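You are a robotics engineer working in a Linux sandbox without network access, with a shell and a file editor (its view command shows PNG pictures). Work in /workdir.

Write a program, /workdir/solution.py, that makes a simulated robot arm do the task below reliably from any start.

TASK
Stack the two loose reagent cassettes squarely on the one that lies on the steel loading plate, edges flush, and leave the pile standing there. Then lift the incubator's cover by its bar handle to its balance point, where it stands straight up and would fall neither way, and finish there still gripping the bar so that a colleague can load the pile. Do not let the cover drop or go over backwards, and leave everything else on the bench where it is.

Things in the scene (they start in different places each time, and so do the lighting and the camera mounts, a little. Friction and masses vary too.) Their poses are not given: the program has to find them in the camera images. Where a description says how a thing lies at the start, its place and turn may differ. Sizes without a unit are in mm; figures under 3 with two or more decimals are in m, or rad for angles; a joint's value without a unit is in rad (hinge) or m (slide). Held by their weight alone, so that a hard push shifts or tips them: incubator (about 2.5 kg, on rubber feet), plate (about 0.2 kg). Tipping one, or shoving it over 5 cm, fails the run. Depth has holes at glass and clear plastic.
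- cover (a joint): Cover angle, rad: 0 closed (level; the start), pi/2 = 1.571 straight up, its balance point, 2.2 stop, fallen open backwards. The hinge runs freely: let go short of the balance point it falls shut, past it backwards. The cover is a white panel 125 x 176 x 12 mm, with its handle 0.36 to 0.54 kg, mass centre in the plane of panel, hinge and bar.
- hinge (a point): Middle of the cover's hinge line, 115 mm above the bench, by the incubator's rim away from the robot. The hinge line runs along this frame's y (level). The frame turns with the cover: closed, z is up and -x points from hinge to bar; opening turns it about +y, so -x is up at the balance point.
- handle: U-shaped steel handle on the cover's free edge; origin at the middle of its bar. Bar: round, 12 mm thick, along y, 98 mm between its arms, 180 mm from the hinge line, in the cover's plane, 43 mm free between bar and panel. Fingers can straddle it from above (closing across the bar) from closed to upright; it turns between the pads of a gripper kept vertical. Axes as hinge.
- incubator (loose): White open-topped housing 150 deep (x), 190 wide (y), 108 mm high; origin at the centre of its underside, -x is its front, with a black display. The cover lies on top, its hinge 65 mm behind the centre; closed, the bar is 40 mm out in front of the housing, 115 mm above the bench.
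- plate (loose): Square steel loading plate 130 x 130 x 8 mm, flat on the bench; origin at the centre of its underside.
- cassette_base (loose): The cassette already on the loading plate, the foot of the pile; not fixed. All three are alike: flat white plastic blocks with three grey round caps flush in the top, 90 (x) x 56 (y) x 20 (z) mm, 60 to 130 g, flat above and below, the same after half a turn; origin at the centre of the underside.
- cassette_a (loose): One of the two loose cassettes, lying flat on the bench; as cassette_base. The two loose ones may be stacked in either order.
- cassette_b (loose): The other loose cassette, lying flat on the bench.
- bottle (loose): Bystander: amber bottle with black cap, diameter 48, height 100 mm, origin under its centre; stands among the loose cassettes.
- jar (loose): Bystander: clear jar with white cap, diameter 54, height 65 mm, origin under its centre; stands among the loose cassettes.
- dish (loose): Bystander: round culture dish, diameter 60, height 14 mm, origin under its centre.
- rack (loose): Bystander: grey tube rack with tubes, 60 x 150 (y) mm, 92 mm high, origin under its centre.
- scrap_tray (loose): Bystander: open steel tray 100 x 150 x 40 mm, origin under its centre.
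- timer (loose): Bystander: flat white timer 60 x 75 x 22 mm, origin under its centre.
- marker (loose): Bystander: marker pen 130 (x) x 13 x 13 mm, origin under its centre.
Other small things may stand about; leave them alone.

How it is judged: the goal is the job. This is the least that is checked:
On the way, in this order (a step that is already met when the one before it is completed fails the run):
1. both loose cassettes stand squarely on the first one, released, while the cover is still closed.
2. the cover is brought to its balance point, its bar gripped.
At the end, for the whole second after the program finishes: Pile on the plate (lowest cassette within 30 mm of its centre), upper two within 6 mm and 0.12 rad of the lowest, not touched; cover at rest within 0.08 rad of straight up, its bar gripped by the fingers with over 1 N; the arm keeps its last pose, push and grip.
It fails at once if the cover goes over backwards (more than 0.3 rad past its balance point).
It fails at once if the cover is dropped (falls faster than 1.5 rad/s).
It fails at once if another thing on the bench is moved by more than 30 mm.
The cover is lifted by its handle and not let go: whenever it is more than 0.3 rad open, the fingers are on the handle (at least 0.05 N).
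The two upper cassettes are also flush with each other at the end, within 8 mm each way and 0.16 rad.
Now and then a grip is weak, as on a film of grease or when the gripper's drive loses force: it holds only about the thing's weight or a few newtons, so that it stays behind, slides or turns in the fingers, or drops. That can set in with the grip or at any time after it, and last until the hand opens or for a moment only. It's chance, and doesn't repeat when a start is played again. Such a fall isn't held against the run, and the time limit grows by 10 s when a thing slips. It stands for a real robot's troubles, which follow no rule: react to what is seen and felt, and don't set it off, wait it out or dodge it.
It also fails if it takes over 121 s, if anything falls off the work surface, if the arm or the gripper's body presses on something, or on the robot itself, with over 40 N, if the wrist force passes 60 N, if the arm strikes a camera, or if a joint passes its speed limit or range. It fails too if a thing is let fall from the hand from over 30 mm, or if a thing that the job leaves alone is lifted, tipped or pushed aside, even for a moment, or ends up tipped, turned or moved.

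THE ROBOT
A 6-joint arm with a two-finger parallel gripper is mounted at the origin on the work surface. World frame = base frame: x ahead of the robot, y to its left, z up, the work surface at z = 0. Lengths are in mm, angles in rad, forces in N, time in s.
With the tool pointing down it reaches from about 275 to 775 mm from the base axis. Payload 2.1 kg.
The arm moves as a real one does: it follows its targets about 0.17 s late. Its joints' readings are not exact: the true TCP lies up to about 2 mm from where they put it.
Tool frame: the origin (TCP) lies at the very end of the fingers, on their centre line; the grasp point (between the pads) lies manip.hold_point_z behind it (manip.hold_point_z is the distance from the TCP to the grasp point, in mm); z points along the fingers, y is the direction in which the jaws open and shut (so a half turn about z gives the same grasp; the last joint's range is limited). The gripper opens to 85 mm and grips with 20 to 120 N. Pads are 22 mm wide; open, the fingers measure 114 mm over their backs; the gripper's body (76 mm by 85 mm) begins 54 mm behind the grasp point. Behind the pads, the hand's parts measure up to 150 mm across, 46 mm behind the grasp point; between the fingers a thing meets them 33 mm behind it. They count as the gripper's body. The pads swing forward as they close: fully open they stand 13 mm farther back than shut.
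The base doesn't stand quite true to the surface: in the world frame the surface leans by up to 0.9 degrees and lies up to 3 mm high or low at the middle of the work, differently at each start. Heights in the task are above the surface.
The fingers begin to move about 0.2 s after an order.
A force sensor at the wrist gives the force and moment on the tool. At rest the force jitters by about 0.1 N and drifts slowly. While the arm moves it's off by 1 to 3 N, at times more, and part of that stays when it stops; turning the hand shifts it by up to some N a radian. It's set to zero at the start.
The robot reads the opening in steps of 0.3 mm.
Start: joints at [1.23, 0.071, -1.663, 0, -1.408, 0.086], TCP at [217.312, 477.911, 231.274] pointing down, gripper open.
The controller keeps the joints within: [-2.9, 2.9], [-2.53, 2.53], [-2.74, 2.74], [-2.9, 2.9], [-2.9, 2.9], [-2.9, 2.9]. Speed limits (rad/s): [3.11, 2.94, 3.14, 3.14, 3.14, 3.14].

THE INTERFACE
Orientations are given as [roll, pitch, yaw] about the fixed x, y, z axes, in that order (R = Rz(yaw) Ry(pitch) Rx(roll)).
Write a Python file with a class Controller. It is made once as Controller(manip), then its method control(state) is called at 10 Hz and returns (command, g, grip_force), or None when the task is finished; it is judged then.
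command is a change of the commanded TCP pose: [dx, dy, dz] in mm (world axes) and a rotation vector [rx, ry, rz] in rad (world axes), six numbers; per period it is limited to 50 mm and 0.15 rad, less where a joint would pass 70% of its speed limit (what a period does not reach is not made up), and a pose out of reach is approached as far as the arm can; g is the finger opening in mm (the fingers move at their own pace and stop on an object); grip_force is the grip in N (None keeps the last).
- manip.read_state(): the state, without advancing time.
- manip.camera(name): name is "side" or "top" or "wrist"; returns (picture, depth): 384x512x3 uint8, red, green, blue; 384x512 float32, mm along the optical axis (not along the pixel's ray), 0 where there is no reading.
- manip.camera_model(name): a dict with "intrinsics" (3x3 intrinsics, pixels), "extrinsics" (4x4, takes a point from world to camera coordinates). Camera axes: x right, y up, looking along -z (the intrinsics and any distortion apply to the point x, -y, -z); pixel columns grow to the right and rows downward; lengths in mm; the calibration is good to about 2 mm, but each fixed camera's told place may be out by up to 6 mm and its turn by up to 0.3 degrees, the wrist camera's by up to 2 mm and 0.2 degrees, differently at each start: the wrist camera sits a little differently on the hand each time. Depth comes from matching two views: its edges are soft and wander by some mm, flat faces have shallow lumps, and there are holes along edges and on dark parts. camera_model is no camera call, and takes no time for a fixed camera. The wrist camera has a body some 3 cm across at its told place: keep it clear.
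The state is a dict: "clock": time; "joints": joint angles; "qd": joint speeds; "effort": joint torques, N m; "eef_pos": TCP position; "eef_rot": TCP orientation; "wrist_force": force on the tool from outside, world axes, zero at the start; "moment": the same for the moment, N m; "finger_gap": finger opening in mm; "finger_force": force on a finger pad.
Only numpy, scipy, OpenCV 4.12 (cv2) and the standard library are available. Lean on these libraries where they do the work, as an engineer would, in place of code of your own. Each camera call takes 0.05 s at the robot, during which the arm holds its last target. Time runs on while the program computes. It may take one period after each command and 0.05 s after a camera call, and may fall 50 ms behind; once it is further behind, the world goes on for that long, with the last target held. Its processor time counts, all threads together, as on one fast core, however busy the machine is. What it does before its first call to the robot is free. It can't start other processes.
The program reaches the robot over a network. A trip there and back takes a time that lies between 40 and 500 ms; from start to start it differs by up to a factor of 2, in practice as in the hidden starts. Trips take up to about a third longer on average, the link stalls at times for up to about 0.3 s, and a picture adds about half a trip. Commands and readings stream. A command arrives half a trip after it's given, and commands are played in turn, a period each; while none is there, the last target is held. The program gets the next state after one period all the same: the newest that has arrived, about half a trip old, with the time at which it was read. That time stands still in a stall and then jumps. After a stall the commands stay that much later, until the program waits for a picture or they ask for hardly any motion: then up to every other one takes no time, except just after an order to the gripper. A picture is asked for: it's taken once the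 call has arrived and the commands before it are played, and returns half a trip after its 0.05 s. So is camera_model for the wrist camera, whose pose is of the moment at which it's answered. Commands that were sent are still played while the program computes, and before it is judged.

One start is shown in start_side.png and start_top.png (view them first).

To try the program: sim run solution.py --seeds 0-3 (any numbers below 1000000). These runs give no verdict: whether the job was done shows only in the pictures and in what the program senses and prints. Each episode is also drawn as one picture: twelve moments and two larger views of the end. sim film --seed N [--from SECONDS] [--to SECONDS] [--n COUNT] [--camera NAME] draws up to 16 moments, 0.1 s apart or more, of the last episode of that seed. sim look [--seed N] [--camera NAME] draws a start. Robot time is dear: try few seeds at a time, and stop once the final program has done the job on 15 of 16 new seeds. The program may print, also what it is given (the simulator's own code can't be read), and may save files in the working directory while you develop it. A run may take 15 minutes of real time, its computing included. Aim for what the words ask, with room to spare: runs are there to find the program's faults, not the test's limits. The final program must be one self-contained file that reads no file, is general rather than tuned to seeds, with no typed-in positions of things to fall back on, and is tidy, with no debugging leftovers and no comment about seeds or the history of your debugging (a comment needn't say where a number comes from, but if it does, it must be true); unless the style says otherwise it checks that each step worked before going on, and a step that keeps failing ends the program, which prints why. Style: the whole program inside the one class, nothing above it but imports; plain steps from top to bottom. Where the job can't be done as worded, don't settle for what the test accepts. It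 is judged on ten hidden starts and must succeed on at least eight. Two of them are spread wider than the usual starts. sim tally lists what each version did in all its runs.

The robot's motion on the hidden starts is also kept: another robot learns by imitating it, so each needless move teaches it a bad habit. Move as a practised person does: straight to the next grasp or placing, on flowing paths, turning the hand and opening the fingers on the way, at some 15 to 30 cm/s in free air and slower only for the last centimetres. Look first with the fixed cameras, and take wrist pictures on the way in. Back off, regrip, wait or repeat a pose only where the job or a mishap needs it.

View /workdir/start_side.png

View /workdir/start_top.png

```bash
cd /workdir; ls -la; sim --help; nproc; python3 -c "import numpy, scipy, cv2; print(numpy.__version__, scipy.__version__, cv2.__version__)"; python3 -c "import matplotlib"
```

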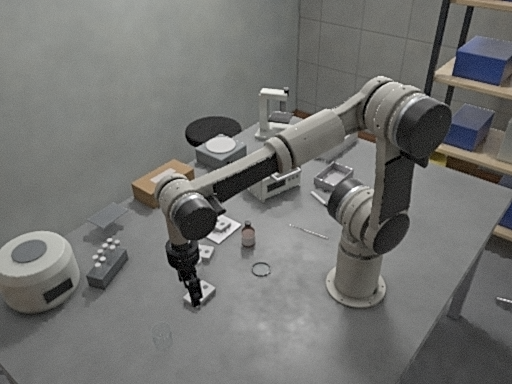

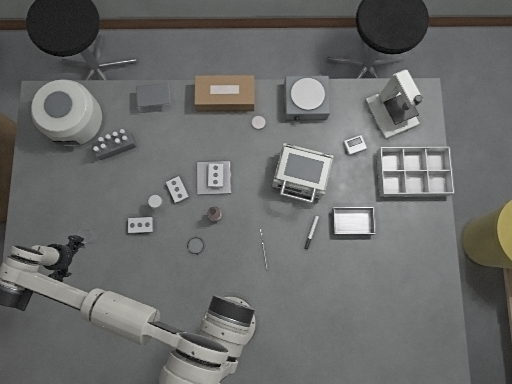

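```text
total 552
drwxr-xr-x  3 agent agent   4096 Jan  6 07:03 .
drwxr-xr-x 23 root  root    4096 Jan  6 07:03 ..
drwxr-xr-x  2 agent agent   4096 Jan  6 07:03 pics
-rw-r--r--  1 agent agent 296995 Jan  1  1970 start_side.png
-rw-r--r--  1 agent agent 251196 Jan  1  1970 start_top.png
usage: sim [-h] {run,look,film,tally} ...

positional arguments:
  {run,look,film,tally}

options:
  -h, --help            show this help message and exit
4
2.3.5 1.16.1 4.12.0
Traceback (most recent call last):
  File "<string>", line 1, in <module>
    import matplotlib
ModuleNotFoundError: No module named 'matplotlib'
```

```bash
cd /workdir; for c in run look film tally; do sim $c --help; done; ls pics; sim tally
```

```text
usage: sim run [-h] [--seeds SEEDS] [--film] program

positional arguments:
  program

options:
  -h, --help     show this help message and exit
  --seeds SEEDS
  --film
usage: sim look [-h] [--seed SEED] [--camera CAMERA]

options:
  -h, --help       show this help message and exit
  --seed SEED
  --camera CAMERA
usage: sim film [-h] [--seed SEED] [--from START] [--to STOP] [--n N]
                [--camera CAMERA]

options:
  -h, --help       show this help message and exit
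  --seed SEED
  --from START
  --to STOP
  --n N
  --camera CAMERA
usage: sim tally [-h] [program]

positional arguments:
  program

options:
  -h, --help  show this help message and exit
no runs yet
```

```bash
cd /workdir; mkdir -p data; cat > probe0.py <<'E'
import numpy as np, pickle, time, os
class Controller:
    def __init__(s, manip):
        s.m=manip
    def control(s, st):
        d={'st':st}
        for n in ('top','side','wrist'):
            d[n]=(*s.m.camera(n), s.m.camera_model(n))
            print(n, s.m.read_state()['clock'])
        print(st, s.m.hold_point_z, [a for a in dir(s.m) if not a.startswith('_')])
        for n in ('top','side','wrist'): print(d[n][2])
        pickle.dump(d,open('/workdir/data/s_%d.pkl'%int(time.time()*1000),'wb'))
        return None
E
time sim run probe0.py --seeds 0-5; ls data pics
```

```text
seed 0: ran (3.65 s)
  peaks (forces smoothed over 0.04 s; joint_speed as a share of its limit): {'wrist_N': 0.02, 'joint_speed': 0.0}
  printed:
    top 0.4417
    side 1.0417
    wrist 2.1667
    {'clock': 0.0, 'joints': array([ 1.23049499e+00,  7.06258977e-02, -1.66332362e+00,  7.26977839e-05,
           -1.40770663e+00,  8.64848983e-02]), 'qd': array([ 3.54087550e-04, -2.48907328e-04, -3.99010689e-05, -5.62932883e-04,
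           -5.94563519e-04,  4.59290026e-05]), 'effort': array([ 5.02166336e-03, -2.79957724e+01,  2.39518916e+01, -8.51580880e-01,
           -1.99441300e-02,  2.25887352e-02]), 'eef_pos': array([217.28824459, 477.90482865, 231.24486828]), 'eef_rot': array([-3.14152667e+00,  6.94569241e-05,  1.14399829e+00]), 'wrist_force': array([0., 0., 0.]), 'moment': array([-4.39764178e-05, -6.18762248e-04,  3.74295719e-04]), 'finger_force': 0.0, 'finger_gap': 85.425} 18.700000000000003 ['Unreachable', 'camera', 'camera_model', 'hold_point_z', 'read_state']
    {'intrinsics': array([[446.10728248,   0.        , 248.67629975],
           [  0.        , 446.10728248, 188.48786683],
           [  0.        ,   0.        ,   1.        ]]), 'extrinsics': array([[ 1.88708547e-02, -9.99811059e-01, -4.66241716e-03,
            -8.03292480e+01],
           [ 9.76961731e-01,  1.74477026e-02,  2.12700151e-01,
            -4.81767504e+02],
           [-2.12578614e-01, -8.56883677e-03,  9.77106395e-01,
            -1.61880437e+03],
           [ 0.00000000e+00,  0.00000000e+00,  0.00000000e+00,
             1.00000000e+00]])}
    {'intrinsics': array([[465.96337861,   0.        , 253.22723499],
           [  0.        , 465.96337861, 192.88299825],
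           [  0.        ,   0.        ,   1.        ]]), 'extrinsics': array([[-7.64701889e-01, -6.44303851e-01, -1.01768535e-02,
             3.19439623e+02],
           [ 3.88429529e-01, -4.73499872e-01,  7.90519052e-01,
            -2.90093740e+02],
           [-5.14153208e-01,  6.00558422e-01,  6.12352888e-01,
            -1.48733849e+03],
           [ 0.00000000e+00,  0.00000000e+00,  0.00000000e+00,
             1.00000000e+00]])}
    {'intrinsics': array([[365.68005655,   0.        , 262.79818585],
           [  0.        , 365.68005655, 194.88626916],
           [  0.        ,   0.        ,   1.        ]]), 'extrinsics': array([[ 9.10139607e-01, -4.14300870e-01,  8.28085937e-04,
             1.97543964e+01],
           [ 3.92818568e-01,  8.62308387e-01, -3.19558788e-01,
            -4.56073302e+02],
           [ 1.31679418e-01,  2.91168397e-01,  9.47566090e-01,
            -5.48690351e+02],
           [ 0.00000000e+00,  0.00000000e+00,  0.00000000e+00,
             1.00000000e+00]])}
seed 1: ran (3.18 s)
  peaks (forces smoothed over 0.04 s; joint_speed as a share of its limit): {'wrist_N': 0.02, 'joint_speed': 0.0}
  printed:
    top 0.3417
    side 0.8667
    wrist 1.725
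    {'clock': 0.0, 'joints': array([ 1.23050721e+00,  7.09491373e-02, -1.66374568e+00,  6.76815736e-05,
           -1.40770777e+00,  8.65036307e-02]), 'qd': array([-9.54368736e-05,  1.88066789e-04, -1.03062194e-03,  1.45068406e-04,
            1.32917838e-03,  7.07433369e-04]), 'effort': array([ -0.2506577 , -23.93911958,  21.44761708,  -0.86368044,
             0.07149612,   0.05254562]), 'eef_pos': array([217.22021291, 477.72702942, 230.86573766]), 'eef_rot': array([3.14158920e+00, 8.12679387e-04, 1.14399256e+00]), 'wrist_force': array([0., 0., 0.]), 'moment': array([0.00717181, 0.00478093, 0.00270242]), 'finger_force': 0.0, 'finger_gap': 85.425} 18.700000000000003 ['Unreachable', 'camera', 'camera_model', 'hold_point_z', 'read_state']
    {'intrinsics': array([[446.10728248,   0.        , 248.67629975],
           [  0.        , 446.10728248, 188.48786683],
           [  0.        ,   0.        ,   1.        ]]), 'extrinsics': array([[-7.76393363e-02, -9.96981428e-01,  4.06271649e-04,
            -3.87411546e+01],
           [ 9.75511455e-01, -7.58832486e-02,  2.06444020e-01,
            -4.91986282e+02],
           [-2.05790025e-01,  1.64244994e-02,  9.78458329e-01,
            -1.60002716e+03],
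           [ 0.00000000e+00,  0.00000000e+00,  0.00000000e+00,
             1.00000000e+00]])}
    {'intrinsics': array([[465.96337861,   0.        , 253.22723499],
           [  0.        , 465.96337861, 192.88299825],
           [  0.        ,   0.        ,   1.        ]]), 'extrinsics': array([[-7.73340824e-01, -6.33938223e-01,  8.14243818e-03,
             3.13433937e+02],
           [ 3.93303153e-01, -4.69638025e-01,  7.90413028e-01,
            -2.95164599e+02],
           [-4.97249032e-01,  6.14461109e-01,  6.12520159e-01,
            -1.48013659e+03],
           [ 0.00000000e+00,  0.00000000e+00,  0.00000000e+00,
             1.00000000e+00]])}
    {'intrinsics': array([[365.68005655,   0.        , 262.79818585],
           [  0.        , 365.68005655, 194.88626916],
           [  0.        ,   0.        ,   1.        ]]), 'extrinsics': array([[ 9.10141864e-01, -4.14295771e-01,  8.94991672e-04,
             1.97215636e+01],
           [ 3.92729116e-01,  8.62071405e-01, -3.20307249e-01,
            -4.55705303e+02],
           [ 1.31930392e-01,  2.91876526e-01,  9.47313288e-01,
            -5.48579934e+02],
           [ 0.00000000e+00,  0.00000000e+00,  0.00000000e+00,
             1.00000000e+00]])}
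seed 2: ran (2.83 s)
  peaks (forces smoothed over 0.04 s; joint_speed as a share of its limit): {'wrist_N': 0.02, 'joint_speed': 0.0}
  printed:
    top 0.2917
    side 0.7
    wrist 1.4
    {'clock': 0.0, 'joints': array([ 1.23051014e+00,  7.06323825e-02, -1.66332824e+00,  7.16836743e-05,
           -1.40771089e+00,  8.65094337e-02]), 'qd': array([-0.00026172, -0.000309  ,  0.00073351,  0.00028919,  0.00124052,
           -0.00051791]), 'effort': array([ 7.10048462e-02, -2.82172884e+01,  2.39326088e+01, -8.47743227e-01,
           -2.06781785e-02, -4.07429248e-02]), 'eef_pos': array([217.2800978 , 477.9045919 , 231.23922586]), 'eef_rot': array([-3.14152900e+00,  8.46796996e-05,  1.14398907e+00]), 'wrist_force': array([0., 0., 0.]), 'moment': array([-0.0001101 ,  0.00104191,  0.0007857 ]), 'finger_force': 0.0, 'finger_gap': 85.425} 18.700000000000003 ['Unreachable', 'camera', 'camera_model', 'hold_point_z', 'read_state']
    {'intrinsics': array([[446.10728248,   0.        , 248.67629975],
           [  0.        , 446.10728248, 188.48786683],
           [  0.        ,   0.        ,   1.        ]]), 'extrinsics': array([[ 9.94418277e-02, -9.94988148e-01, -1.04837083e-02,
            -9.10751343e+01],
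           [ 9.71068197e-01,  9.47415513e-02,  2.19204462e-01,
            -4.72161180e+02],
           [-2.17112599e-01, -3.19784880e-02,  9.75622620e-01,
            -1.59898383e+03],
           [ 0.00000000e+00,  0.00000000e+00,  0.00000000e+00,
             1.00000000e+00]])}
    {'intrinsics': array([[465.96337861,   0.        , 253.22723499],
           [  0.        , 465.96337861, 192.88299825],
           [  0.        ,   0.        ,   1.        ]]), 'extrinsics': array([[-7.53139545e-01, -6.57840412e-01,  5.17865851e-03,
             3.22176862e+02],
           [ 4.00850120e-01, -4.52649641e-01,  7.96509563e-01,
            -3.08725377e+02],
           [-5.21632061e-01,  6.01958716e-01,  6.04603753e-01,
            -1.48762079e+03],
           [ 0.00000000e+00,  0.00000000e+00,  0.00000000e+00,
             1.00000000e+00]])}
    {'intrinsics': array([[365.68005655,   0.        , 262.79818585],
           [  0.        , 365.68005655, 194.88626916],
           [  0.        ,   0.        ,   1.        ]]), 'extrinsics': array([[ 9.10139066e-01, -4.14302057e-01,  8.28315926e-04,
             1.97535665e+01],
           [ 3.92819932e-01,  8.62308225e-01, -3.19557547e-01,
            -4.56073821e+02],
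           [ 1.31679085e-01,  2.91167186e-01,  9.47566509e-01,
            -5.48690504e+02],
           [ 0.00000000e+00,  0.00000000e+00,  0.00000000e+00,
             1.00000000e+00]])}
seed 3: ran (3.08 s)
  peaks (forces smoothed over 0.04 s; joint_speed as a share of its limit): {'wrist_N': 0.03, 'joint_speed': 0.0}
  printed:
    top 0.3333
    side 0.8417
    wrist 1.6333
    {'clock': 0.0, 'joints': array([ 1.23049702e+00,  7.09543984e-02, -1.66374769e+00,  6.72253941e-05,
           -1.40769420e+00,  8.64998842e-02]), 'qd': array([-0.00039348,  0.00032741,  0.00011547,  0.0002685 , -0.000391  ,
           -0.00035049]), 'effort': array([ 3.44004534e-01, -2.45324204e+01,  2.13273947e+01, -7.53611959e-01,
            8.28344504e-03, -8.11278730e-03]), 'eef_pos': array([217.22630312, 477.7278425 , 230.86200612]), 'eef_rot': array([3.14158930e+00, 8.06358647e-04, 1.14398620e+00]), 'wrist_force': array([0., 0., 0.]), 'moment': array([-0.00564596,  0.00088431,  0.00430406]), 'finger_force': 0.0, 'finger_gap': 85.425} 18.700000000000003 ['Unreachable', 'camera', 'camera_model', 'hold_point_z', 'read_state']
    {'intrinsics': array([[446.10728248,   0.        , 248.67629975],
           [  0.        , 446.10728248, 188.48786683],
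           [  0.        ,   0.        ,   1.        ]]), 'extrinsics': array([[ 1.47416129e-02, -9.99880820e-01, -4.58599550e-03,
            -8.46680648e+01],
           [ 9.79910094e-01,  1.35345471e-02,  1.98979958e-01,
            -4.60910288e+02],
           [-1.98894174e-01, -7.42714879e-03,  9.79992829e-01,
            -1.63109246e+03],
           [ 0.00000000e+00,  0.00000000e+00,  0.00000000e+00,
             1.00000000e+00]])}
    {'intrinsics': array([[465.96337861,   0.        , 253.22723499],
           [  0.        , 465.96337861, 192.88299825],
           [  0.        ,   0.        ,   1.        ]]), 'extrinsics': array([[-7.61149261e-01, -6.48574146e-01, -1.83860754e-03,
             3.25596978e+02],
           [ 3.92600934e-01, -4.62998709e-01,  7.94667668e-01,
            -2.72850445e+02],
           [-5.16252177e-01,  6.04138869e-01,  6.07041941e-01,
            -1.47652875e+03],
           [ 0.00000000e+00,  0.00000000e+00,  0.00000000e+00,
             1.00000000e+00]])}
    {'intrinsics': array([[365.68005655,   0.        , 262.79818585],
           [  0.        , 365.68005655, 194.88626916],
           [  0.        ,   0.        ,   1.        ]]), 'extrinsics': array([[ 9.10136882e-01, -4.14306704e-01,  9.00656318e-04,
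             1.97186695e+01],
           [ 3.92740975e-01,  8.62065603e-01, -3.20308323e-01,
            -4.55706868e+02],
           [ 1.31929461e-01,  2.91878143e-01,  9.47312919e-01,
            -5.48578134e+02],
           [ 0.00000000e+00,  0.00000000e+00,  0.00000000e+00,
             1.00000000e+00]])}
seed 4: ran (2.92 s)
  peaks (forces smoothed over 0.04 s; joint_speed as a share of its limit): {'wrist_N': 0.02, 'joint_speed': 0.0}
  printed:
    top 0.325
    side 0.7667
    wrist 1.4917
    {'clock': 0.0, 'joints': array([ 1.23050716e+00,  7.06329748e-02, -1.66333030e+00,  7.79276865e-05,
           -1.40770675e+00,  8.64992051e-02]), 'qd': array([-1.41136475e-04,  5.62726306e-05,  6.33917491e-04,  5.04761850e-05,
           -1.54006821e-04, -2.37210587e-04]), 'effort': array([ -0.17829516, -27.71510379,  24.01239245,  -0.8419646 ,
            -0.03326416,  -0.03087239]), 'eef_pos': array([217.27978266, 477.90500103, 231.23755831]), 'eef_rot': array([-3.14152273e+00,  8.37229205e-05,  1.14399531e+00]), 'wrist_force': array([0., 0., 0.]), 'moment': array([ 0.00100155, -0.00187323,  0.00876581]), 'finger_force': 0.0, 'finger_gap': 85.425} 18.700000000000003 ['Unreachable', 'camera', 'camera_model', 'hold_point_z', 'read_state']
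    {'intrinsics': array([[446.10728248,   0.        , 248.67629975],
           [  0.        , 446.10728248, 188.48786683],
           [  0.        ,   0.        ,   1.        ]]), 'extrinsics': array([[-2.89910581e-02, -9.99573730e-01, -3.44631783e-03,
            -6.52875873e+01],
           [ 9.78347735e-01, -2.90819333e-02,  2.04914494e-01,
            -5.04197064e+02],
           [-2.04927371e-01,  2.56899076e-03,  9.78773811e-01,
            -1.62412248e+03],
           [ 0.00000000e+00,  0.00000000e+00,  0.00000000e+00,
             1.00000000e+00]])}
    {'intrinsics': array([[465.96337861,   0.        , 253.22723499],
           [  0.        , 465.96337861, 192.88299825],
           [  0.        ,   0.        ,   1.        ]]), 'extrinsics': array([[-7.62421588e-01, -6.47069134e-01, -3.85458569e-03,
             3.31657643e+02],
           [ 3.90181365e-01, -4.64474456e-01,  7.94998102e-01,
            -2.86670826e+02],
           [-5.16209090e-01,  6.04619728e-01,  6.06599670e-01,
            -1.49126910e+03],
           [ 0.00000000e+00,  0.00000000e+00,  0.00000000e+00,
             1.00000000e+00]])}
    {'intrinsics': array([[365.68005655,   0.        , 262.79818585],
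           [  0.        , 365.68005655, 194.88626916],
           [  0.        ,   0.        ,   1.        ]]), 'extrinsics': array([[ 9.10140845e-01, -4.14298151e-01,  8.27058514e-04,
             1.97542590e+01],
           [ 3.92815159e-01,  8.62308517e-01, -3.19562627e-01,
            -4.56070465e+02],
           [ 1.31681026e-01,  2.91171881e-01,  9.47564796e-01,
            -5.48692032e+02],
           [ 0.00000000e+00,  0.00000000e+00,  0.00000000e+00,
             1.00000000e+00]])}
seed 5: ran (2.63 s)
  peaks (forces smoothed over 0.04 s; joint_speed as a share of its limit): {'wrist_N': 0.02, 'joint_speed': 0.0}
  printed:
    top 0.2417
    side 0.6167
    wrist 1.225
    {'clock': 0.0, 'joints': array([ 1.23050543e+00,  7.09497684e-02, -1.66333462e+00,  6.07865406e-05,
           -1.40769980e+00,  8.64906162e-02]), 'qd': array([ 3.61747836e-04,  7.11301217e-04, -2.48219992e-05, -8.94963661e-04,
           -8.37503602e-04,  1.65047264e-04]), 'effort': array([-1.35292868e-02, -2.47013710e+01,  2.38551737e+01, -8.07067538e-01,
           -9.04787304e-02,  2.62628507e-02]), 'eef_pos': array([217.27964886, 477.88552593, 231.07062786]), 'eef_rot': array([-3.14156672e+00,  3.95254265e-04,  1.14400494e+00]), 'wrist_force': array([0., 0., 0.]), 'moment': array([-0.00843613, -0.00296708, -0.00071972]), 'finger_force': 0.0, 'finger_gap': 85.425} 18.700000000000003 ['Unreachable', 'camera', 'camera_model', 'hold_point_z', 'read_state']
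    {'intrinsics': array([[446.10728248,   0.        , 248.67629975],
           [  0.        , 446.10728248, 188.48786683],
           [  0.        ,   0.        ,   1.        ]]), 'extrinsics': array([[-2.75070078e-02, -9.99532359e-01, -1.33577049e-02,
            -6.75520783e+01],
           [ 9.77959365e-01, -2.96753266e-02,  2.06675725e-01,
            -4.81197254e+02],
           [-2.06975469e-01, -7.37826183e-03,  9.78318310e-01,
            -1.63033870e+03],
           [ 0.00000000e+00,  0.00000000e+00,  0.00000000e+00,
             1.00000000e+00]])}
    {'intrinsics': array([[465.96337861,   0.        , 253.22723499],
           [  0.        , 465.96337861, 192.88299825],
           [  0.        ,   0.        ,   1.        ]]), 'extrinsics': array([[-7.71326460e-01, -6.36007407e-01, -2.34535779e-02,
             3.23959472e+02],
           [ 3.80718149e-01, -4.90624597e-01,  7.83799206e-01,
            -2.87543970e+02],
           [-5.10009003e-01,  5.95635864e-01,  6.20571297e-01,
            -1.49147212e+03],
           [ 0.00000000e+00,  0.00000000e+00,  0.00000000e+00,
             1.00000000e+00]])}
    {'intrinsics': array([[365.68005655,   0.        , 262.79818585],
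           [  0.        , 365.68005655, 194.88626916],
           [  0.        ,   0.        ,   1.        ]]), 'extrinsics': array([[ 9.10139836e-01, -4.14300305e-01,  8.57917935e-04,
             1.97457766e+01],
           [ 3.92780748e-01,  8.62203002e-01, -3.19889460e-01,
            -4.55977688e+02],
           [ 1.31790601e-01,  2.91481114e-01,  9.47454483e-01,
            -5.48657217e+02],
           [ 0.00000000e+00,  0.00000000e+00,  0.00000000e+00,
             1.00000000e+00]])}
6 run
data:
s_1799219017961.pkl
s_1799219018239.pkl
s_1799219018282.pkl
s_1799219018677.pkl
s_1799219022708.pkl
s_1799219024325.pkl

pics:

real	0m12.733s
user	0m0.025s
sys	0m0.008s
```

```bash
cd /workdir; cat > v0.py <<'E'
import pickle,glob,cv2,numpy as np
fs=sorted(glob.glob('data/s_*.pkl'))
def cloud(dep,m):
    K=m['intrinsics'];E=np.linalg.inv(m['extrinsics'])
    v,u=np.mgrid[:384,:512]
    P=np.stack([(u-K[0,2])/K[0,0]*dep,-(v-K[1,2])/K[1,1]*dep,-dep],-1)
    return P@E[:3,:3].T+E[:3,3]
rows=[]
for f in fs:
    d=pickle.load(open(f,'rb'))
    im,dep,m=d['top']; P=cloud(dep,m)
    h=cv2.applyColorMap(np.clip((P[...,2]+20)*1.6,0,255).astype('u1'),cv2.COLORMAP_TURBO);h[dep==0]=0
    r=np.hstack([im[70:300,60:440,::-1],h[70:300,60:440]])
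    rows.append(cv2.resize(r,None,fx=2,fy=2,interpolation=cv2.INTER_CUBIC))
    print(np.linalg.inv(m['extrinsics'])[:3,3],np.linalg.inv(d['wrist'][2]['extrinsics'])[:3,3])
cv2.imwrite('a.png',np.vstack(rows[:3]));cv2.imwrite('b.png',np.vstack(rows[3:]))
im,dep,m=d['wrist'];P=cloud(dep,m)
h=cv2.applyColorMap(np.clip((P[...,2]+20)*4,0,255).astype('u1'),cv2.COLORMAP_TURBO);h[dep==0]=0
cv2.imwrite('c.png',np.hstack([im[...,::-1],h]))
from scipy.spatial.transform import Rotation as R
T=np.eye(4);T[:3,:3]=R.from_euler('xyz',d['st']['eef_rot']).as_matrix();T[:3,3]=d['st']['eef_pos']
np.set_printoptions(suppress=True,precision=4)
print(np.linalg.inv(T)@np.linalg.inv(m['extrinsics']))
E
python3 v0.py
```

View /workdir/a.png

View /workdir/b.png

View /workdir/c.png

```text
[ 120.39785001  -97.01848159 1662.54982013] [233.42745836 561.22082091 374.16255164]
[ 128.48400045  -90.53412838 1689.78253702] [233.40168881 561.13676049 373.69069119]
[ 147.6607874   -49.67808397 1667.14326812] [233.39368559 561.13867667 373.69369835]
[ 128.06110691  -85.77960471 1683.84159418] [233.42602896 561.2213871  374.16178123]
[ 131.29308938  -93.82923963 1693.53964851] [233.4357043  561.24922999 373.94834296]
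[ 158.56014979  -75.75042688 1692.74083042] [233.42456434 561.22129027 374.16183944]
[[  -0.0004    0.9476    0.3195   82.5137]
 [   1.        0.0006   -0.0007  -19.8032]
 [  -0.0009    0.3195   -0.9476 -142.9298]
 [   0.        0.        0.        1.    ]]
```

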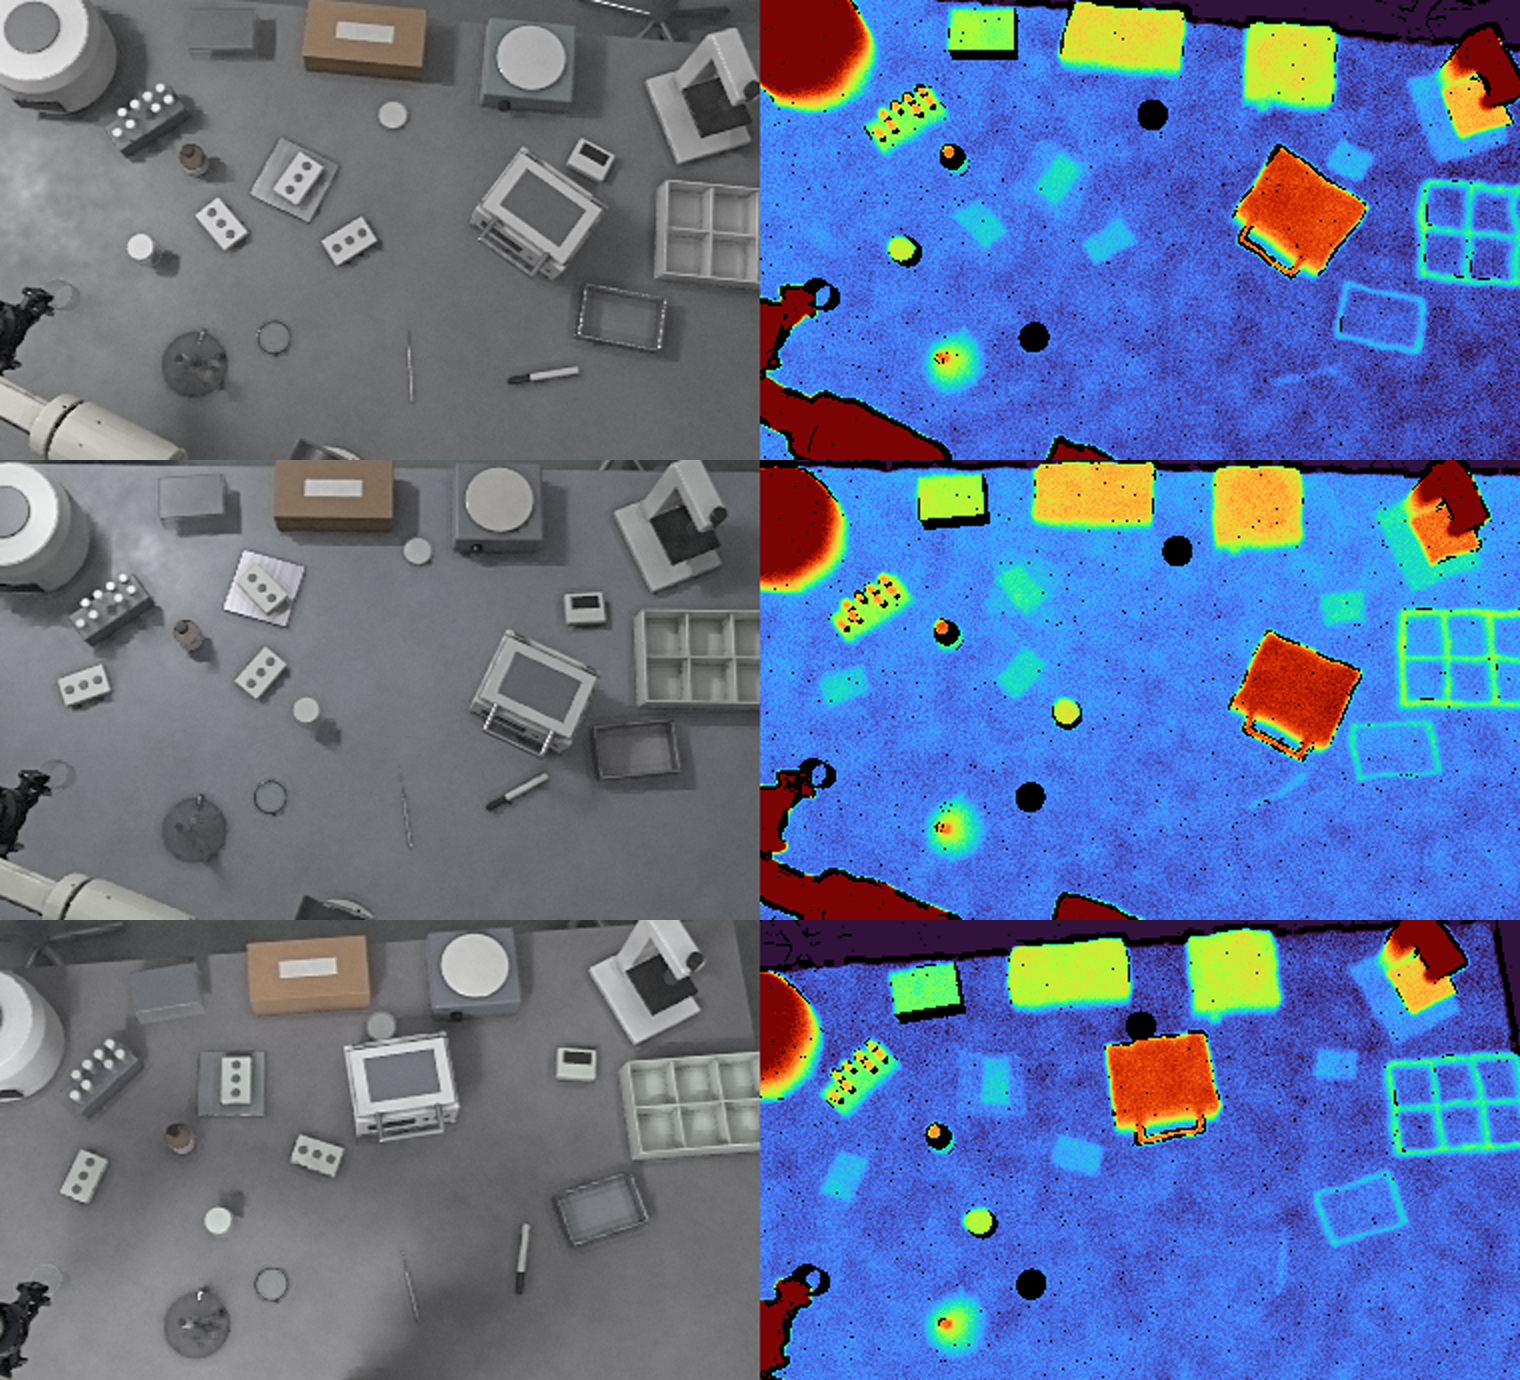

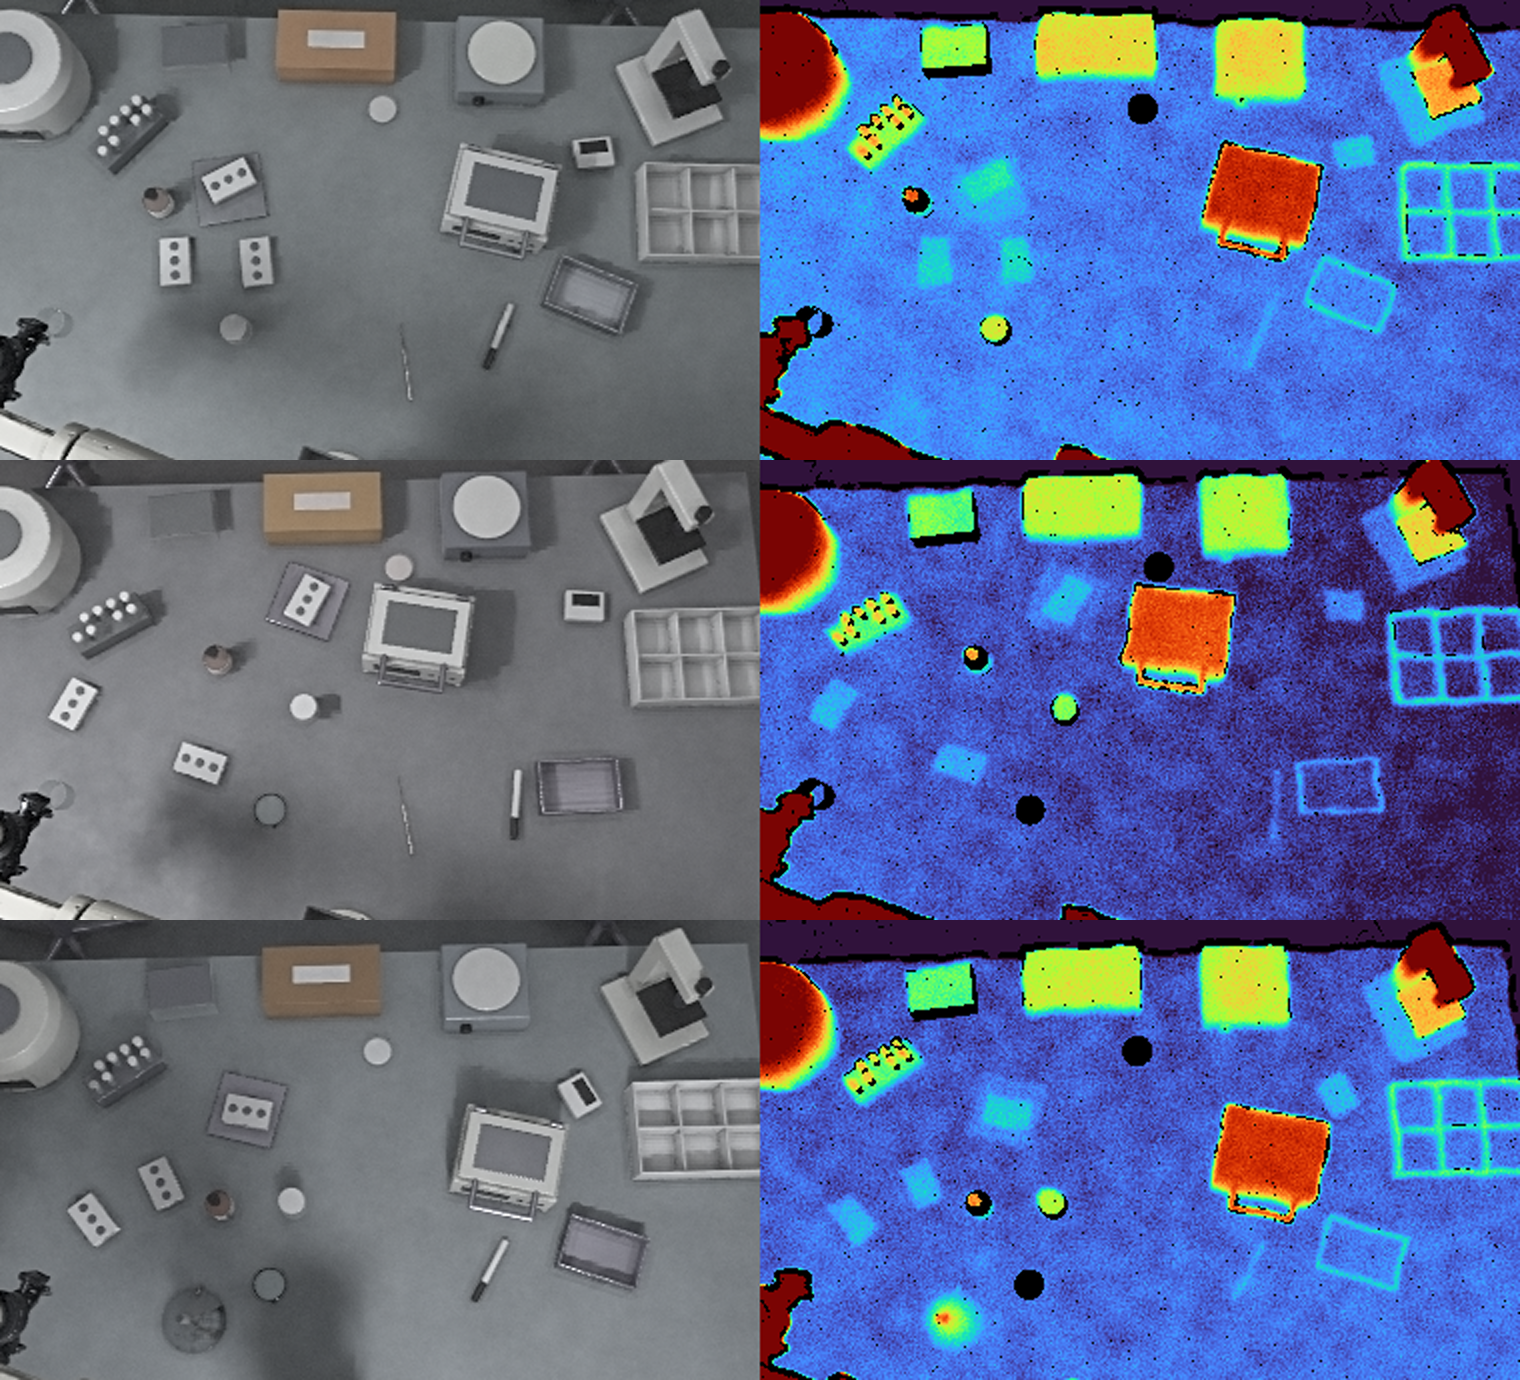

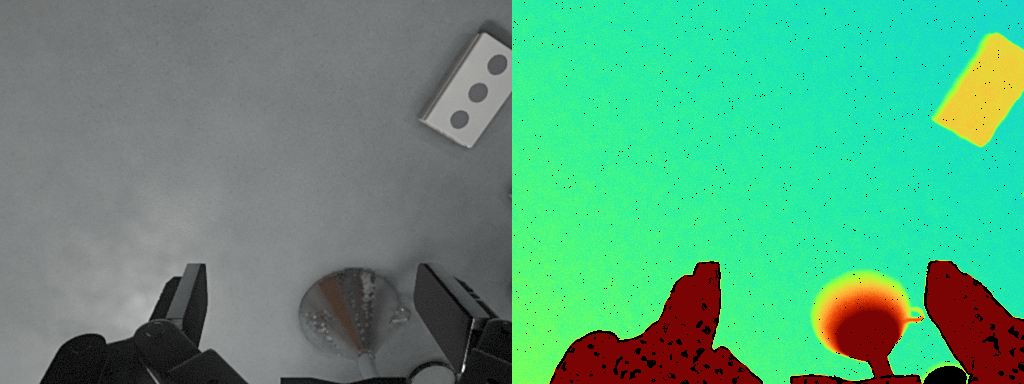

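```bash
cd /workdir; cat > v1.py <<'E'
import pickle,glob,cv2,numpy as np
from scipy import ndimage as ni
np.set_printoptions(suppress=True,precision=4)
fs=sorted(glob.glob('data/s_*.pkl'))
def cloud(dep,m):
    K=m['intrinsics'];E=np.linalg.inv(m['extrinsics'])
    v,u=np.mgrid[:384,:512]
    P=np.stack([(u-K[0,2])/K[0,0]*dep,-(v-K[1,2])/K[1,1]*dep,-dep],-1)
    return P@E[:3,:3].T+E[:3,3]
def plane(P,ok):
    Q=P[ok&(abs(P[...,2])<25)];A=np.c_[Q[:,:2],np.ones(len(Q))];w=np.ones(len(Q),bool)
    for t in (10,6,4,4):
        c=np.linalg.lstsq(A[w],Q[w,2],rcond=None)[0];w=abs(A@c-Q[:,2])<t
    return c,(A@c-Q[:,2])[w].std()
rows=[]
for f in fs:
    d=pickle.load(open(f,'rb'))
    for n in ('top','side','wrist'):
        im,dep,m=d[n];P=cloud(dep,m);c,s=plane(P,(dep>0)&(np.hypot(P[...,0],P[...,1])<850));print(n,c,c@[300,500,1],c@[500,0,1],s)
    im,dep,m=d['wrist'];P=cloud(dep,m)
    h=cv2.applyColorMap(np.clip((P[...,2]-P[...,0]*c[0]-P[...,1]*c[1]-c[2])*40+128,0,255).astype('u1'),cv2.COLORMAP_TURBO);h[dep==0]=0
    rows.append(np.hstack([im[...,::-1],h]))
cv2.imwrite('a.png',np.vstack([np.hstack(rows[i:i+2]) for i in (0,2,4)]))
E
python3 v1.py; time sim look --seed 7 --camera top; ls pics
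```

View /workdir/a.png

```text
top [ 0.0038  0.0113 -2.0676] 4.739489188204123 -0.15794409730286163 2.1965532936882215
side [ 0.0079  0.0106 -3.147 ] 4.502438394007911 0.7887595764399067 2.059425643606838
wrist [ 0.0024  0.0079 -0.6656] 3.9773920173546577 0.5146654878872147 0.789876161730489
top [ 0.0134 -0.0003  0.1172] 4.007246257640672 6.8131660133669465 2.193495824247558
side [ 0.0161 -0.0002 -4.6615] 0.05003606753958145 3.3680118475998597 2.0506950274345384
wrist [ 0.0113  0.0022 -6.6296] -2.125106711055034 -0.9667112387754964 0.8016384496037099
top [-0.0113  0.0035  4.1421] 2.520543390240365 -1.4917772707565833 2.1870733689928303
side [-0.0133 -0.0025  3.9293] -1.28407646746812 -2.7032817474577824 2.0660460326269963
wrist [-0.0155 -0.0029  7.5393] 1.4255907017813279 -0.19209663501197038 0.7953244061442927
top [-0.0021  0.0079  5.9284] 9.249580884233074 4.859078697818282 2.1949291716908883
side [-0.0027  0.0088  1.3388] 4.913908982463395 -0.01631242949801881 2.058216632746104
wrist [-0.0049  0.0073  4.8065] 7.001031981766186 2.3592827563885295 0.7777714778792353
top [ 0.0003  0.0125 -7.5709] -1.2502527564477033 -7.438693501844655 2.2013898351581926
side [ 0.0019  0.0145 -1.6036] 6.224749442289384 -0.6479027601949785 2.053864632767412
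wrist [-0.0016  0.0112  0.4387] 5.534423638750632 -0.3859259286939272 0.7837146836973662
top [-0.0094 -0.0018  2.6334] -1.0692822963240403 -2.059369986369582 2.1912166271217335
side [-0.0107 -0.0016  8.0403] 4.010814710716868 2.6766341369451814 2.0428255691965527
wrist [-0.0118 -0.005   7.7154] 1.6670050375333219 1.8032087118303979 0.7998671789336772
picture: /workdir/pics/look_1.png
look_1.png

real	0m2.395s
user	0m0.023s
sys	0m0.011s
```

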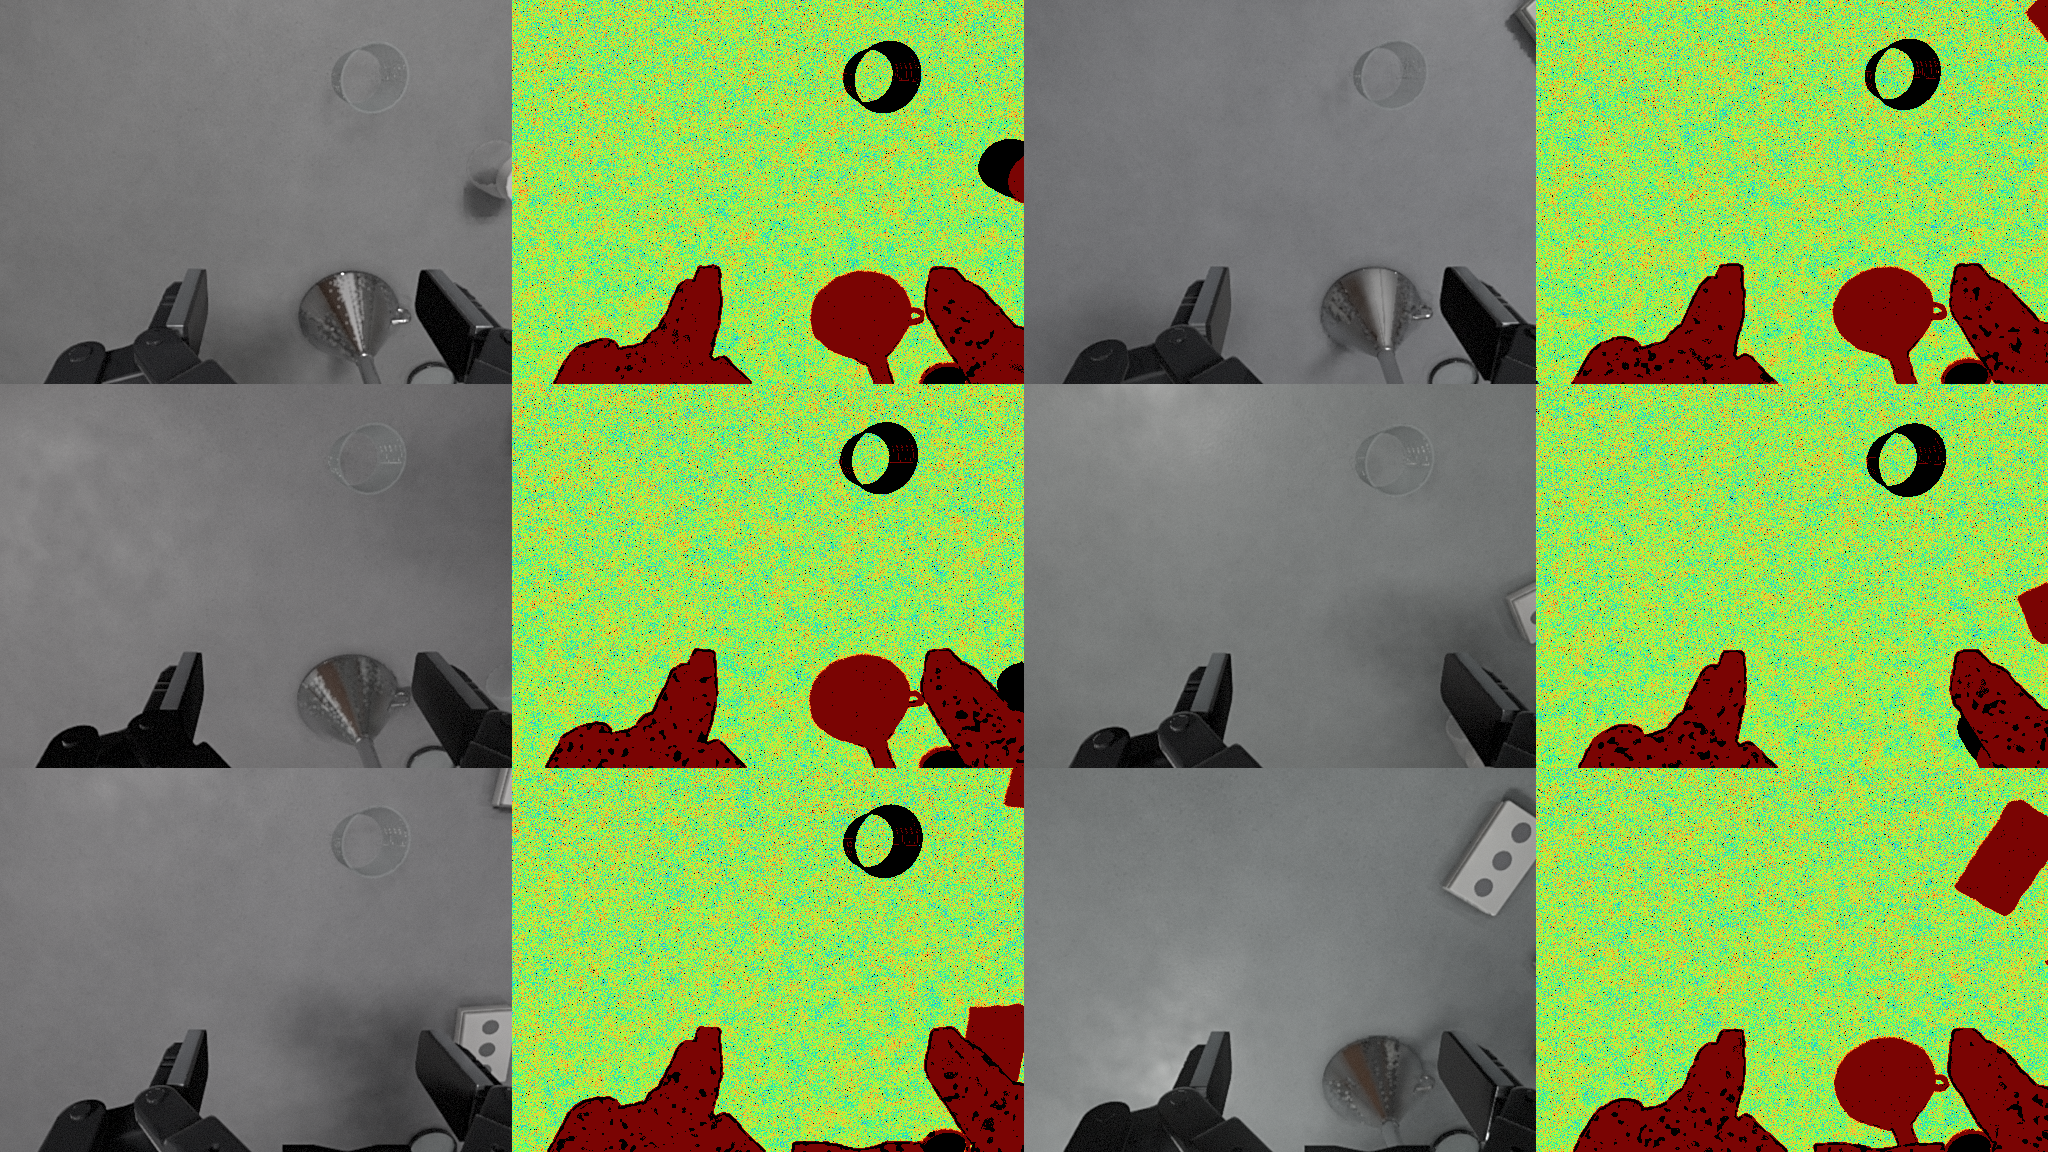

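```bash
cd /workdir; cat > v2.py <<'E'
import pickle,glob,cv2,numpy as np,time
from scipy import ndimage as ni
np.set_printoptions(suppress=True,precision=3)
def cloud(dep,m):
    K=m['intrinsics'];E=np.linalg.inv(m['extrinsics'])
    v,u=np.mgrid[:384,:512]
    P=np.stack([(u-K[0,2])/K[0,0]*dep,-(v-K[1,2])/K[1,1]*dep,-dep],-1)
    return P@E[:3,:3].T+E[:3,3]
def plane(P,ok):
    Q=P[ok&(abs(P[...,2])<25)][::5];A=np.c_[Q[:,:2],np.ones(len(Q))];w=np.ones(len(Q),bool)
    for t in (10,6,4,4):
        c=np.linalg.lstsq(A[w],Q[w,2],rcond=None)[0];w=abs(A@c-Q[:,2])<t
    return c
def proj(m,P):
    q=P@m['extrinsics'][:3,:3].T+m['extrinsics'][:3,3];K=m['intrinsics']
    return (K[0,2]+K[0,0]*q[...,0]/-q[...,2]).astype('f4'),(K[1,2]+K[1,1]*q[...,1]/q[...,2]).astype('f4')
def survey(im,dep,m):
    P=cloud(dep,m);c=plane(P,(dep>0)&(np.hypot(P[...,0],P[...,1])<850))
    H=P[...,2]-P[...,:2]@c[:2]-c[2];H[dep==0]=0;H=cv2.medianBlur(H.astype('f4'),3)
    g=cv2.cvtColor(im,cv2.COLOR_RGB2GRAY).astype('f4')
    S=3.
    X,Y=np.meshgrid(np.arange(0,850,S),np.arange(-750,750,S),indexing='ij')
    def ortho(img,h):
        return cv2.remap(img,*proj(m,np.stack([X,Y,X*c[0]+Y*c[1]+c[2]+h],-1)),cv2.INTER_LINEAR)
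    G=ortho(g,22);Z=ortho(H,22)
    a,b=np.meshgrid(*[np.arange(-20,21)*S]*2,indexing='ij')
    best=np.full(G.shape,-1.,'f4');ang=np.zeros(G.shape)
    for t in np.arange(0,np.pi,np.pi/24):
        x=a*np.cos(t)+b*np.sin(t);y=-a*np.sin(t)+b*np.cos(t)
        face=((abs(x)<43)&(abs(y)<24)).astype('f4')
        T=np.clip((np.min([np.hypot(x-k,y) for k in(-27,0,27)],0)-9)/5+.5,0,1).astype('f4')
        n=face.sum();T=(T-(T*face).sum()/n)*face;T/=np.linalg.norm(T)
        s1=cv2.filter2D(G,-1,face);s2=cv2.filter2D(G*G,-1,face)
        s=cv2.filter2D(G,-1,T)/np.sqrt(np.maximum(s2-s1*s1/n,n*9))
        ang[s>best]=t;best=np.maximum(best,s)
    out=[]
    Zs=cv2.blur(Z,(11,11))
    for i in range(6):
        k=np.unravel_index(best.argmax(),best.shape);out.append((best[k],X[k],Y[k],ang[k],Zs[k]))
        best[np.hypot(X-X[k],Y-Y[k])<50]=-1
    M=((ortho(H,121)>100)&(ortho(H,121)<138)).astype('f4')
    a,b=np.meshgrid(*[np.arange(-50,51)*S]*2,indexing='ij')
    best=np.full(G.shape,-1.,'f4')
    for t in np.arange(-1.5,1.5,.1):
        x=a*np.cos(t)+b*np.sin(t)-80;y=-a*np.sin(t)+b*np.cos(t)
        T=((x>-140)&(x<10)&(abs(y)<95))|((x>-187)&(x<-173)&(abs(y)<58))
        T=np.where(T,1.,-1.*((x>-205)&(x<30)&(abs(y)<115)));T/=(T>0).sum()
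        s=cv2.filter2D(M,-1,T.astype('f4'));ang[s>best]=t;best=np.maximum(best,s)
    k=np.unravel_index(best.argmax(),best.shape)
    return c,np.array(out),(best[k],X[k]+80*np.cos(ang[k]),Y[k]+80*np.sin(ang[k]),ang[k])
if __name__=='__main__':
  for f in sorted(glob.glob('data/s_*.pkl')):
    d=pickle.load(open(f,'rb'));t=time.process_time();c,o,h=survey(*d['top']);print(o,np.array(h),time.process_time()-t)
E
python3 v2.py
```

```text
[[  0.951 588.    120.      2.618  29.03 ]
 [  0.94  483.    255.      0.785  21.001]
 [  0.938 474.      9.      2.225  19.643]
 [  0.662 828.    285.      1.702  14.045]
 [  0.65  234.    747.      1.571 565.906]
 [  0.62   84.    498.      2.749 624.108]] [   0.833  601.207 -359.354   -0.5  ] 1.2216212650000002
[[   0.959  513.     147.       2.487   21.913]
 [   0.937  681.     153.       0.785   26.345]
 [   0.931  483.     486.       1.963   20.752]
 [   0.669  675.     624.       1.571   62.907]
 [   0.627  225.     726.       1.309  567.367]
 [   0.615  363.    -483.       0.131   12.051]] [   0.808  523.685 -385.153   -0.4  ] 1.1179049920000002
[[  0.928 510.     39.      1.178  17.951]
 [  0.905 504.    477.      2.618  18.742]
 [  0.903 669.    183.      0.     26.967]
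 [  0.674 792.    102.      1.571   6.172]
 [  0.655 792.     18.      1.571   4.704]
 [  0.646 792.    -33.      1.571   6.348]] [   0.839  683.    -132.       0.   ] 0.9559388139999996
[[  0.945 600.    219.      2.094  28.062]
 [  0.944 438.    312.      0.131  19.178]
 [  0.938 441.    159.      0.131  23.96 ]
 [  0.691  81.    333.      1.178 333.591]
 [  0.682 108.    402.      1.178 415.796]
 [  0.647 801.     90.      1.571  14.778]] [   0.845  618.405 -309.894   -0.2  ] 1.11417358
[[   0.963  690.      54.       2.618   26.983]
 [   0.963  492.     507.       2.618   18.482]
 [   0.917  369.     261.       1.178   19.052]
 [   0.667  681.     630.       1.571   53.045]
 [   0.66   804.     -27.       1.571   14.237]
 [   0.647  834.    -210.       0.      19.422]] [   0.834  658.6   -166.987   -0.1  ] 1.0731899249999994
[[   0.942  408.     465.       0.654   19.992]
 [   0.939  474.     336.       0.393   21.554]
 [   0.928  609.     171.       1.309   28.725]
 [   0.668  756.    -330.       1.571   10.699]
 [   0.652  801.     102.       1.571   15.712]
 [   0.621  834.    -213.       0.      28.036]] [   0.857  552.405 -330.894   -0.2  ] 0.9563174139999999
```

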